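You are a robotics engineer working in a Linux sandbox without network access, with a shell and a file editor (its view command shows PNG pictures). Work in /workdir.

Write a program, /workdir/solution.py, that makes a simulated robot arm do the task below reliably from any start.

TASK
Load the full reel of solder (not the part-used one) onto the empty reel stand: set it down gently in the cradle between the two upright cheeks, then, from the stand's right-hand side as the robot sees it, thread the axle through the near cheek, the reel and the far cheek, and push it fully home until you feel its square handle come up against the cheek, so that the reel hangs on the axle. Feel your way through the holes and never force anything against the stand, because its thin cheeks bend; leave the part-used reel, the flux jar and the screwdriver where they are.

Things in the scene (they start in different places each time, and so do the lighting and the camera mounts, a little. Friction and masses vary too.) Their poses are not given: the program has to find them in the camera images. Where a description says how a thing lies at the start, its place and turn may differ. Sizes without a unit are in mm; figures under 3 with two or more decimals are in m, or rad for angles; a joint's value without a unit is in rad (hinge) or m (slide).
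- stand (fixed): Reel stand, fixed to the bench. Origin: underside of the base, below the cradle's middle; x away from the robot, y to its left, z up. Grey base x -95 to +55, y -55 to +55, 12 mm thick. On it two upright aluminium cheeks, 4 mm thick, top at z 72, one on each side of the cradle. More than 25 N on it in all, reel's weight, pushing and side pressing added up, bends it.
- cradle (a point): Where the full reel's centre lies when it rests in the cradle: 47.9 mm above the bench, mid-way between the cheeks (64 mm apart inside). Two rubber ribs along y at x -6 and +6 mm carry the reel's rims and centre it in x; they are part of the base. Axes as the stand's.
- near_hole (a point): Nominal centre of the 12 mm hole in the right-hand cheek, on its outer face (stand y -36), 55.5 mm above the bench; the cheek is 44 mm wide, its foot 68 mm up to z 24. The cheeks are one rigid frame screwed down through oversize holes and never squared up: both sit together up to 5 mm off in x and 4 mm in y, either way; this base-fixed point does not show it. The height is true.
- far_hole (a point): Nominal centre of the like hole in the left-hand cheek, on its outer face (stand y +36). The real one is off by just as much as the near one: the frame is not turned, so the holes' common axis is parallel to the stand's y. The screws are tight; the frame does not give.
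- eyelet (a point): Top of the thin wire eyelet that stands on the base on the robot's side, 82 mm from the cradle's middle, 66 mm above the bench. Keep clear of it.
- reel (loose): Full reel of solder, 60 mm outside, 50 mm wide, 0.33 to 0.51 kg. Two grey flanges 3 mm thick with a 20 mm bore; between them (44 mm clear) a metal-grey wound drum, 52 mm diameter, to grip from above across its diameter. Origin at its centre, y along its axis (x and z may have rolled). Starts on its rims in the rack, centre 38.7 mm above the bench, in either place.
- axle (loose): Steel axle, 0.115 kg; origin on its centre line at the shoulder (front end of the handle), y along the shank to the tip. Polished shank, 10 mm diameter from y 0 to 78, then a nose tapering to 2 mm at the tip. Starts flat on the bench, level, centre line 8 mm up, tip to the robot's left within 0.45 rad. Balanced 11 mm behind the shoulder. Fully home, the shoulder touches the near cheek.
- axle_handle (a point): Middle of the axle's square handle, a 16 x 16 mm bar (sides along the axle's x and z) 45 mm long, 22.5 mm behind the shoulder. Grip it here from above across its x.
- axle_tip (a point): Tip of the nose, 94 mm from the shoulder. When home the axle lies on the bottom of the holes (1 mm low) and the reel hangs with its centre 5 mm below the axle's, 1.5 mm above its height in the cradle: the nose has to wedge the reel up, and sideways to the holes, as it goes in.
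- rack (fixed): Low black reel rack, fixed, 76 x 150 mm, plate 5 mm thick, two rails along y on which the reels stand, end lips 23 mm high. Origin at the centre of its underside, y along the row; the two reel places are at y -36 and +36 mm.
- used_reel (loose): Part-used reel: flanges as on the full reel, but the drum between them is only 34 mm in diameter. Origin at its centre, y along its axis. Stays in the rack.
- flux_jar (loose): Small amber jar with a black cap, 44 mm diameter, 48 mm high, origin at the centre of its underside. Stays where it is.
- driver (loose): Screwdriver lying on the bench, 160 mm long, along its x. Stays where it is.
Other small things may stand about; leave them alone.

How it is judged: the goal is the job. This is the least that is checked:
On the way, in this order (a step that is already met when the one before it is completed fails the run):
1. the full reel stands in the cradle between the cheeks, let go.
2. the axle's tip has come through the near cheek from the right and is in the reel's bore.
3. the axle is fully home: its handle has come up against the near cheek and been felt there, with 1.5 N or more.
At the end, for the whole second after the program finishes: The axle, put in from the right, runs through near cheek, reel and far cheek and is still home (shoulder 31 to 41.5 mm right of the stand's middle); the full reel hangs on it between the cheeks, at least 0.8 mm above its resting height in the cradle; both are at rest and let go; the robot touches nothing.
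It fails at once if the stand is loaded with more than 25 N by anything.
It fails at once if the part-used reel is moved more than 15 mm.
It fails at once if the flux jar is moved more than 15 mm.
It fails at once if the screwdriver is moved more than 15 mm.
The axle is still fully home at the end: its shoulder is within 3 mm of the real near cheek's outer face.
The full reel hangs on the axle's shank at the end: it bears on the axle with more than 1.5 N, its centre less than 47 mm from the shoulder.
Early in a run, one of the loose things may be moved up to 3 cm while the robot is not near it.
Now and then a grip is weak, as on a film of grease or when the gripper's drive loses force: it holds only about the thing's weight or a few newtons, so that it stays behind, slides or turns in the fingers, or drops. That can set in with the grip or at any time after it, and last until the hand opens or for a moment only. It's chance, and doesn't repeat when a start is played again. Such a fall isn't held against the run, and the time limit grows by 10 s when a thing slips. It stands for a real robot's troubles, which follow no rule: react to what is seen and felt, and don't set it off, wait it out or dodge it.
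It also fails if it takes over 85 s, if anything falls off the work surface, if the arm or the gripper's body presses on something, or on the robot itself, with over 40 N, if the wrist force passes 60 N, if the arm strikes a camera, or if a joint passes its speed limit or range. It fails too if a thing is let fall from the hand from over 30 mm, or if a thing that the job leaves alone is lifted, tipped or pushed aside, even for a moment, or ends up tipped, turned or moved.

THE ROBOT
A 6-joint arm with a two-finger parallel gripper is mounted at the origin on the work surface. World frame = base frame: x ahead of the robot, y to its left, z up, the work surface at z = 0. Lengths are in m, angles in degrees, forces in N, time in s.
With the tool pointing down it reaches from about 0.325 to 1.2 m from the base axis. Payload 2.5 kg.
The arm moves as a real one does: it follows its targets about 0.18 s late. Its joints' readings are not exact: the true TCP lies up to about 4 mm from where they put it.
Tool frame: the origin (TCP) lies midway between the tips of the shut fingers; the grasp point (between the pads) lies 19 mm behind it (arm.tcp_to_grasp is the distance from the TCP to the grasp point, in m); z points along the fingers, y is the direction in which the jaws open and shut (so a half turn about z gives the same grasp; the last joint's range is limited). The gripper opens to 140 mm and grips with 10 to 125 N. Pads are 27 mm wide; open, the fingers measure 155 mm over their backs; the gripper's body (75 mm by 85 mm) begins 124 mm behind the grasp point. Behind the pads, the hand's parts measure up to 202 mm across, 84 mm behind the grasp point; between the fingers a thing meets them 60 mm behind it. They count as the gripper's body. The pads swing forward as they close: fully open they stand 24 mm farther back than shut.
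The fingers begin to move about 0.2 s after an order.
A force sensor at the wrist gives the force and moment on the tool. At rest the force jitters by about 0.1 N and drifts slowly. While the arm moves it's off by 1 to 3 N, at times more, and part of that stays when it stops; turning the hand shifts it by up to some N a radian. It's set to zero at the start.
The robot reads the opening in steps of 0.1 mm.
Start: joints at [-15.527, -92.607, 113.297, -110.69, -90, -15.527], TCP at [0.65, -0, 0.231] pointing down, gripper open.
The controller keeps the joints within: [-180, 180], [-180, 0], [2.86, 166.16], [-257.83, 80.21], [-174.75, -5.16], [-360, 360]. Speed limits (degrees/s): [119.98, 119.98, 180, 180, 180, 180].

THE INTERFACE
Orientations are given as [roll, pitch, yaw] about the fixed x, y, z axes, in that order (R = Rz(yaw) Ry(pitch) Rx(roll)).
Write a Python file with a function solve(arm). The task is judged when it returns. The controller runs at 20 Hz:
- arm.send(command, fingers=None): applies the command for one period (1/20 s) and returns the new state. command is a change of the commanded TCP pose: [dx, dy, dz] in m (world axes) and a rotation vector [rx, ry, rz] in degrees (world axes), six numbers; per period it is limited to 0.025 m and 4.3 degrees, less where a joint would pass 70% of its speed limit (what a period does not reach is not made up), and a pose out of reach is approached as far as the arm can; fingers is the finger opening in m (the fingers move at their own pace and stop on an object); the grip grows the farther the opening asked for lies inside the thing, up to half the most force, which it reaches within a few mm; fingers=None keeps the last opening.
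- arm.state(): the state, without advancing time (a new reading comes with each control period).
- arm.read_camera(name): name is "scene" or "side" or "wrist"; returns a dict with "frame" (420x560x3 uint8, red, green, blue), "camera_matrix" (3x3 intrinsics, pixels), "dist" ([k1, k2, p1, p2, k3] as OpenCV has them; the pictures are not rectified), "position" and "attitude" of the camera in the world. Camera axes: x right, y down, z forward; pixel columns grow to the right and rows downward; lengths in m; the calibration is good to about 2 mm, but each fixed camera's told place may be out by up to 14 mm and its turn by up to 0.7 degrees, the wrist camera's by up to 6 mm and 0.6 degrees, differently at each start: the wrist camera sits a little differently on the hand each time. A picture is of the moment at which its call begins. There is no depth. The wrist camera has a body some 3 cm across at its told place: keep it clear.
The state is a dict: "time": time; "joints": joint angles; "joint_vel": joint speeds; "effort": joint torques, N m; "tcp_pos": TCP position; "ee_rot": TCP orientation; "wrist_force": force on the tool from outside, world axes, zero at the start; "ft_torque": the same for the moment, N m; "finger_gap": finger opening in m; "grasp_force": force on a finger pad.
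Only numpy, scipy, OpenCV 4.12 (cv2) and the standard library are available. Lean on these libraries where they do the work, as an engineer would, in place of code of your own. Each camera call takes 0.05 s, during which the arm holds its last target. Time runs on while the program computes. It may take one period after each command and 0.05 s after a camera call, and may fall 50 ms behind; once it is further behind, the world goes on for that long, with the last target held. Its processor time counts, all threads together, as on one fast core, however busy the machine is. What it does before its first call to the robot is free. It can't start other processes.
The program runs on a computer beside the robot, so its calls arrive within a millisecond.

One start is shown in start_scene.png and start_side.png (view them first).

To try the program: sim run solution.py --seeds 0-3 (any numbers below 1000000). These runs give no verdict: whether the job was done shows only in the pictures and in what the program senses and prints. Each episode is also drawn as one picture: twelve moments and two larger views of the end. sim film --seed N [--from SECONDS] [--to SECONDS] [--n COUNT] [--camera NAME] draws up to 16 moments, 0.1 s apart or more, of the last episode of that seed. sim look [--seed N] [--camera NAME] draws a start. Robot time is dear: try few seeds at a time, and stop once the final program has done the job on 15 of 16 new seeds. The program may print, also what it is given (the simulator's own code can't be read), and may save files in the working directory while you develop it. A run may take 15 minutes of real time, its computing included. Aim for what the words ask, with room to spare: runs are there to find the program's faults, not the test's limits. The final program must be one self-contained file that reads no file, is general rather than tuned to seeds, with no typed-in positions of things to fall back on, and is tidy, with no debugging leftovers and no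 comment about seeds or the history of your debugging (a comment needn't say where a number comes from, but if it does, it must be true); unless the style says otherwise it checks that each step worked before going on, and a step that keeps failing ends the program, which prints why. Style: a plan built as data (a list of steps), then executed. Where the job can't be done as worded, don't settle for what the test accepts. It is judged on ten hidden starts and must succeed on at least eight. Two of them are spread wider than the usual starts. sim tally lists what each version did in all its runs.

View /workdir/start_scene.png

View /workdir/start_side.png

```bash
cd /workdir; ls -la; sim --help; sim run --help; sim look --help; sim film --help; nproc; python3 -V
```

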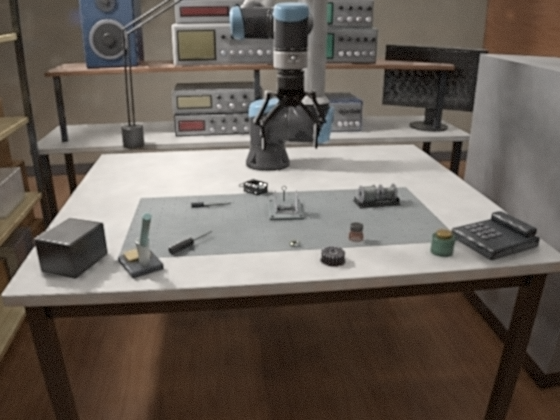

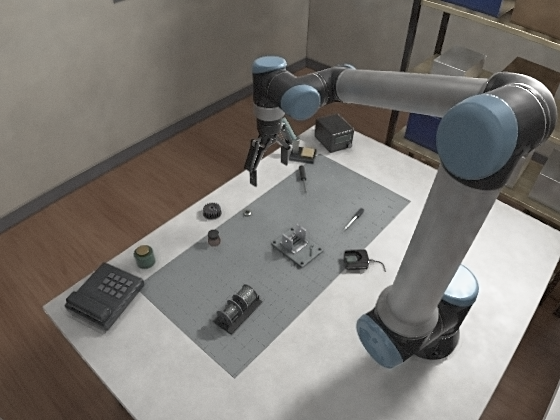

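```text
total 656
drwxr-xr-x  3 agent agent   4096 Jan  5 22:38 .
drwxr-xr-x 23 root  root    4096 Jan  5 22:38 ..
drwxr-xr-x  2 agent agent   4096 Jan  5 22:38 pics
-rw-r--r--  1 agent agent 326647 Jan  1  1970 start_scene.png
-rw-r--r--  1 agent agent 330078 Jan  1  1970 start_side.png
usage: sim [-h] {run,look,film,tally} ...

positional arguments:
  {run,look,film,tally}

options:
  -h, --help            show this help message and exit
usage: sim run [-h] [--seeds SEEDS] [--film] program

positional arguments:
  program

options:
  -h, --help     show this help message and exit
  --seeds SEEDS
  --film
usage: sim look [-h] [--seed SEED] [--camera CAMERA]

options:
  -h, --help       show this help message and exit
  --seed SEED
  --camera CAMERA
usage: sim film [-h] [--seed SEED] [--from START] [--to STOP] [--n N]
                [--camera CAMERA]

options:
  -h, --help       show this help message and exit
  --seed SEED
  --from START
  --to STOP
  --n N
  --camera CAMERA
4
Python 3.13.15
```

```bash
cd /workdir; sim look --seed 0 --camera wrist; sim look --seed 1; sim look --seed 2 --camera side; ls pics; sim tally
```

```text
picture: /workdir/pics/look_1.png
picture: /workdir/pics/look_2.png
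picture: /workdir/pics/look_3.png
look_1.png
look_2.png
look_3.png
no runs yet
```

View /workdir/pics/look_1.png

View /workdir/pics/look_2.png

View /workdir/pics/look_3.png

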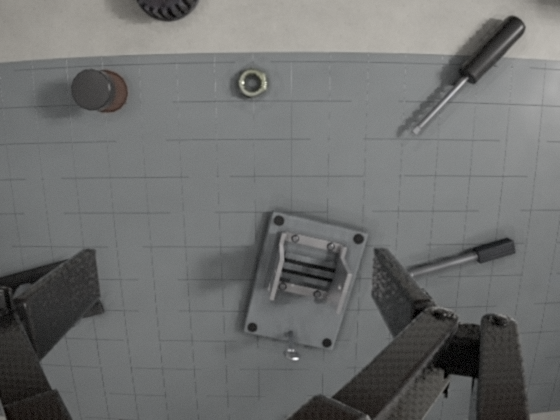

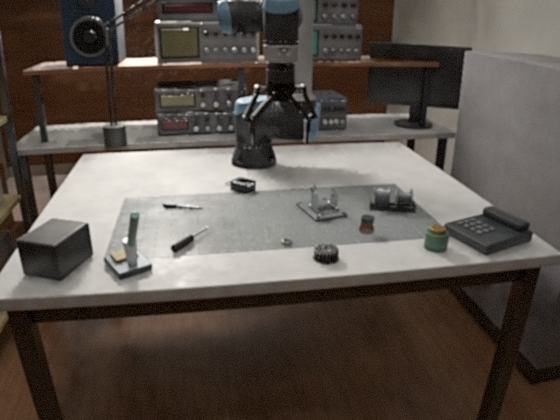

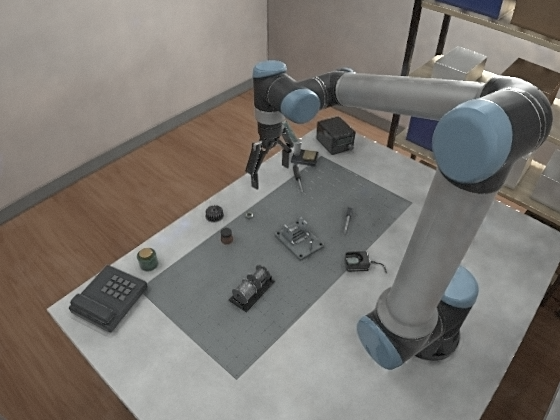

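```bash
mkdir -p /workdir/dev/data; cd /workdir; cat > dev/explore.py <<'E'
import numpy as np, cv2, pickle, time
from scipy.spatial.transform import Rotation as Rot
def solve(arm):
    s=arm.state(); print(s, arm.tcp_to_grasp, [a for a in dir(arm) if a[0]!='_'])
    out=[]
    def snap(n):
        c=arm.read_camera(n); c['state']=arm.state(); c['name']=n; out.append(c); return c
    for n in ('scene','side','wrist'):
        c=snap(n); print(n,{k:v for k,v in c.items() if k not in('frame','state')})
    p=np.array(s['tcp_pos']); R=Rot.from_euler('xyz',s['ee_rot'],degrees=True); R0=R
    def go(q,Rq,T):
        nonlocal p,R
        n=int(T*20); d=np.array(q)-p; w=(Rq*R.inv()).as_rotvec(degrees=True); last=0
        for i in range(1,n+1):
            u=i/n; u=u*u*(3-2*u); arm.send(np.r_[d,w]*(u-last)); last=u
        p=np.array(q,float);R=Rq
        for i in range(10): s=arm.send(np.zeros(6))
        print(np.round(s['tcp_pos']-p,5),np.round(s['wrist_force'],2),s['ee_rot'])
    for q in ([.55,.25,.25],[.55,0,.25],[.55,-.25,.25],[.55,-.25,.13],[.58,0,.13],[.55,.25,.13]):
        go(q,R0,1.2); snap('wrist')
    pickle.dump(out,open('dev/data/ex_%d.pkl'%(time.time()*1000),'wb'))
E
sim run dev/explore.py --seeds 0-2; ls dev/data
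```

```text
seed 0: ran (11.95 s)
  peaks (forces smoothed over 0.04 s; joint_speed as a share of its limit): {'wrist_N': 1.3, 'joint_speed': 0.27}
  printed:
    {'time': 0.0, 'joints': array([ -15.52749601,  -92.60734857,  113.29731888, -110.68958571,
            -90.00022149,  -15.52804851]), 'joint_vel': array([ 0.09118326, -0.05348095, -0.18923583, -0.08477489, -0.15655266,
           -0.0015236 ]), 'effort': array([ 7.04780800e-03, -4.02732337e+01, -4.46146901e+01, -4.25856563e+00,
           -7.19976378e-03,  4.48056615e-03]), 'tcp_pos': array([ 6.50006853e-01, -9.07083164e-06,  2.31207951e-01]), 'ee_rot': array([1.79999890e+02, 4.29853885e-04, 5.52501197e-04]), 'wrist_force': array([0., 0., 0.]), 'ft_torque': array([-5.12905829e-05, -7.21674888e-04,  4.36548645e-04]), 'grasp_force': 0.0, 'finger_gap': 0.14} 0.0188 ['Unreachable', 'read_camera', 'send', 'state', 'tcp_to_grasp']
    scene {'camera_matrix': array([[488.19738665,   0.        , 276.60238994],
           [  0.        , 488.19738665, 204.77124713],
           [  0.        ,   0.        ,   1.        ]]), 'dist': array([-0.13868391,  0.        ,  0.        ,  0.        ,  0.        ]), 'position': array([ 1.94139532, -0.20897482,  0.64480219]), 'attitude': array([-113.08683199,   -0.60197844,   81.69515314]), 'name': 'scene'}
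    side {'camera_matrix': array([[437.60116092,   0.        , 278.27157354],
           [  0.        , 437.60116092, 212.14360171],
           [  0.        ,   0.        ,   1.        ]]), 'dist': array([-0.13970718,  0.        ,  0.        ,  0.        ,  0.        ]), 'position': array([-0.09681812,  0.79860788,  1.11944545]), 'attitude': array([-134.19721436,   -0.84624988, -137.67539696]), 'name': 'side'}
    wrist {'camera_matrix': array([[417.36288128,   0.        , 278.53884972],
           [  0.        , 417.36288128, 210.13176273],
           [  0.        ,   0.        ,   1.        ]]), 'dist': array([-0.1145327,  0.       ,  0.       ,  0.       ,  0.       ]), 'position': array([ 0.72451695, -0.02399226,  0.45569183]), 'attitude': array([ 1.67207106e+02, -6.23016064e-03, -8.99881241e+01]), 'name': 'wrist'}
    [ 5.0e-05 -1.2e-04 -0.0e+00] [ 0.33  0.48 -0.4 ] [ 1.79999829e+02 -5.17039630e-04  1.15916750e-03]
    [1.0e-05 1.1e-04 1.0e-05] [-0.55  0.37 -0.18] [ 1.79999039e+02 -2.88874481e-04 -2.74341435e-03]
    [1.0e-05 1.1e-04 1.0e-05] [-0.02  0.4   0.39] [ 1.79999030e+02 -4.32514258e-04 -2.54927708e-03]
    [-0.e+00  2.e-05  5.e-05] [-0.27  0.49 -0.02] [-1.79998415e+02  1.00593905e-03  3.08718616e-05]
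    [-1.0e-05 -1.2e-04  0.0e+00] [-0.04  0.05 -0.24] [ 1.79999860e+02 -1.12262120e-04  2.15385039e-03]
    [ 2.0e-05 -1.1e-04  1.0e-05] [0.25 0.17 0.26] [ 1.7999984e+02 -6.6009757e-04  2.0983874e-03]
seed 1: ran (11.95 s)
  peaks (forces smoothed over 0.04 s; joint_speed as a share of its limit): {'wrist_N': 1.31, 'joint_speed': 0.27}
  printed:
    {'time': 0.0, 'joints': array([ -15.52708105,  -92.60696828,  113.29674018, -110.68999876,
            -90.00010426,  -15.52695092]), 'joint_vel': array([-0.03729247,  0.03708548, -0.16183417, -0.01518449,  0.20095519,
            0.16058327]), 'effort': array([ 9.48379785e-03, -4.02879641e+01, -4.46091303e+01, -4.25689739e+00,
            5.21349836e-03,  1.04480751e-02]), 'tcp_pos': array([ 6.50015346e-01, -5.95744885e-06,  2.31211267e-01]), 'ee_rot': array([ 1.79999839e+02, -1.90663619e-04, -1.30127057e-04]), 'wrist_force': array([0., 0., 0.]), 'ft_torque': array([0.00836462, 0.00557609, 0.00315188]), 'grasp_force': 0.0, 'finger_gap': 0.14} 0.0188 ['Unreachable', 'read_camera', 'send', 'state', 'tcp_to_grasp']
    scene {'camera_matrix': array([[488.19738665,   0.        , 276.60238994],
           [  0.        , 488.19738665, 204.77124713],
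           [  0.        ,   0.        ,   1.        ]]), 'dist': array([-0.13868391,  0.        ,  0.        ,  0.        ,  0.        ]), 'position': array([ 1.94805813, -0.23030828,  0.6003245 ]), 'attitude': array([-112.19442379,   -0.61862857,   80.82425648]), 'name': 'scene'}
    side {'camera_matrix': array([[437.60116092,   0.        , 278.27157354],
           [  0.        , 437.60116092, 212.14360171],
           [  0.        ,   0.        ,   1.        ]]), 'dist': array([-0.13970718,  0.        ,  0.        ,  0.        ,  0.        ]), 'position': array([-0.0973866 ,  0.81244407,  1.13590069]), 'attitude': array([-134.14945524,    0.71511927, -139.63243423]), 'name': 'side'}
    wrist {'camera_matrix': array([[417.36288128,   0.        , 278.53884972],
           [  0.        , 417.36288128, 210.13176273],
           [  0.        ,   0.        ,   1.        ]]), 'dist': array([-0.1145327,  0.       ,  0.       ,  0.       ,  0.       ]), 'position': array([ 0.72451651, -0.02399591,  0.45569404]), 'attitude': array([ 1.67207106e+02, -6.23016064e-03, -8.99881241e+01]), 'name': 'wrist'}
    [ 5.0e-05 -1.3e-04 -1.0e-05] [0.16 0.14 0.19] [ 1.79999496e+02 -5.41865819e-04  1.58420327e-03]
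    [ 0.       0.00011 -0.     ] [ 0.17  0.47 -0.31] [ 1.79999279e+02 -1.64813192e-04 -2.97105258e-03]
    [-0.       0.00011 -0.     ] [0.14 0.43 0.03] [-1.79999824e+02  5.79937245e-04 -2.66116062e-03]
    [-1.e-05  0.e+00  5.e-05] [0.3  0.08 0.01] [-1.79999264e+02  1.18285831e-03 -4.33690184e-04]
    [-2.0e-05 -1.1e-04 -0.0e+00] [ 0.07  0.18 -0.04] [-1.79999710e+02  4.29051259e-04  2.70643512e-03]
    [ 2.0e-05 -1.2e-04  0.0e+00] [0.4  0.   0.08] [ 1.79999393e+02 -5.40521334e-04  2.23433341e-03]
seed 2: ran (11.95 s)
  peaks (forces smoothed over 0.04 s; joint_speed as a share of its limit): {'wrist_N': 1.31, 'joint_speed': 0.27}
  printed:
    {'time': 0.0, 'joints': array([ -15.52652252,  -92.60695407,  113.29700707, -110.68962441,
            -90.00055573,  -15.52661802]), 'joint_vel': array([-0.0604607 , -0.07891024,  0.11496007,  0.05957996,  0.11093311,
           -0.13813334]), 'effort': array([ 7.08816272e-03, -4.02978660e+01, -4.46151291e+01, -4.25878957e+00,
           -6.18046843e-03, -8.10453061e-03]), 'tcp_pos': array([ 6.50009806e-01, -1.02926803e-06,  2.31207280e-01]), 'ee_rot': array([1.79999579e+02, 5.61702943e-04, 9.54976767e-05]), 'wrist_force': array([0., 0., 0.]), 'ft_torque': array([-0.00012841,  0.0012152 ,  0.00091637]), 'grasp_force': 0.0, 'finger_gap': 0.14} 0.0188 ['Unreachable', 'read_camera', 'send', 'state', 'tcp_to_grasp']
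    scene {'camera_matrix': array([[488.19738665,   0.        , 276.60238994],
           [  0.        , 488.19738665, 204.77124713],
           [  0.        ,   0.        ,   1.        ]]), 'dist': array([-0.13868391,  0.        ,  0.        ,  0.        ,  0.        ]), 'position': array([ 1.95754143, -0.19498504,  0.62171855]), 'attitude': array([-112.97758353,    0.98556557,   82.15949535]), 'name': 'scene'}
    side {'camera_matrix': array([[437.60116092,   0.        , 278.27157354],
           [  0.        , 437.60116092, 212.14360171],
           [  0.        ,   0.        ,   1.        ]]), 'dist': array([-0.13970718,  0.        ,  0.        ,  0.        ,  0.        ]), 'position': array([-0.09811939,  0.82044718,  1.15951654]), 'attitude': array([-1.33890440e+02,  1.34338043e-01, -1.38328754e+02]), 'name': 'side'}
    wrist {'camera_matrix': array([[417.36288128,   0.        , 278.53884972],
           [  0.        , 417.36288128, 210.13176273],
           [  0.        ,   0.        ,   1.        ]]), 'dist': array([-0.1145327,  0.       ,  0.       ,  0.       ,  0.       ]), 'position': array([ 0.72451568, -0.02399827,  0.45569567]), 'attitude': array([ 1.67207106e+02, -6.23016064e-03, -8.99881241e+01]), 'name': 'wrist'}
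    [ 5.0e-05 -1.2e-04 -0.0e+00] [-0.04 -0.31 -0.32] [1.79999753e+02 2.96532774e-05 1.69774855e-03]
    [1.e-05 1.e-04 0.e+00] [ 0.18 -0.14  0.28] [ 1.79999159e+02  2.78005531e-04 -2.09975295e-03]
    [1.0e-05 1.2e-04 0.0e+00] [-0.11  0.03  0.18] [-1.79999569e+02  2.11712013e-04 -1.63098533e-03]
    [ 0.e+00 -0.e+00  6.e-05] [-0.12 -0.11  0.09] [-1.79999633e+02  3.75248792e-04 -1.03672122e-05]
    [-1.0e-05 -1.2e-04 -0.0e+00] [ 0.07 -0.31 -0.18] [1.79999907e+02 7.13345851e-04 1.53237528e-03]
    [ 2.0e-05 -1.3e-04 -0.0e+00] [-0.22 -0.33  0.02] [1.79999487e+02 5.26031779e-04 1.20758644e-03]
seed 0 drawn, picture: /workdir/pics/film_3_0.png
seed 1 drawn, picture: /workdir/pics/film_3_1.png
seed 2 drawn, picture: /workdir/pics/film_3_2.png
3 run
ex_1799214014837.pkl
ex_1799214015027.pkl
ex_1799214015143.pkl
```

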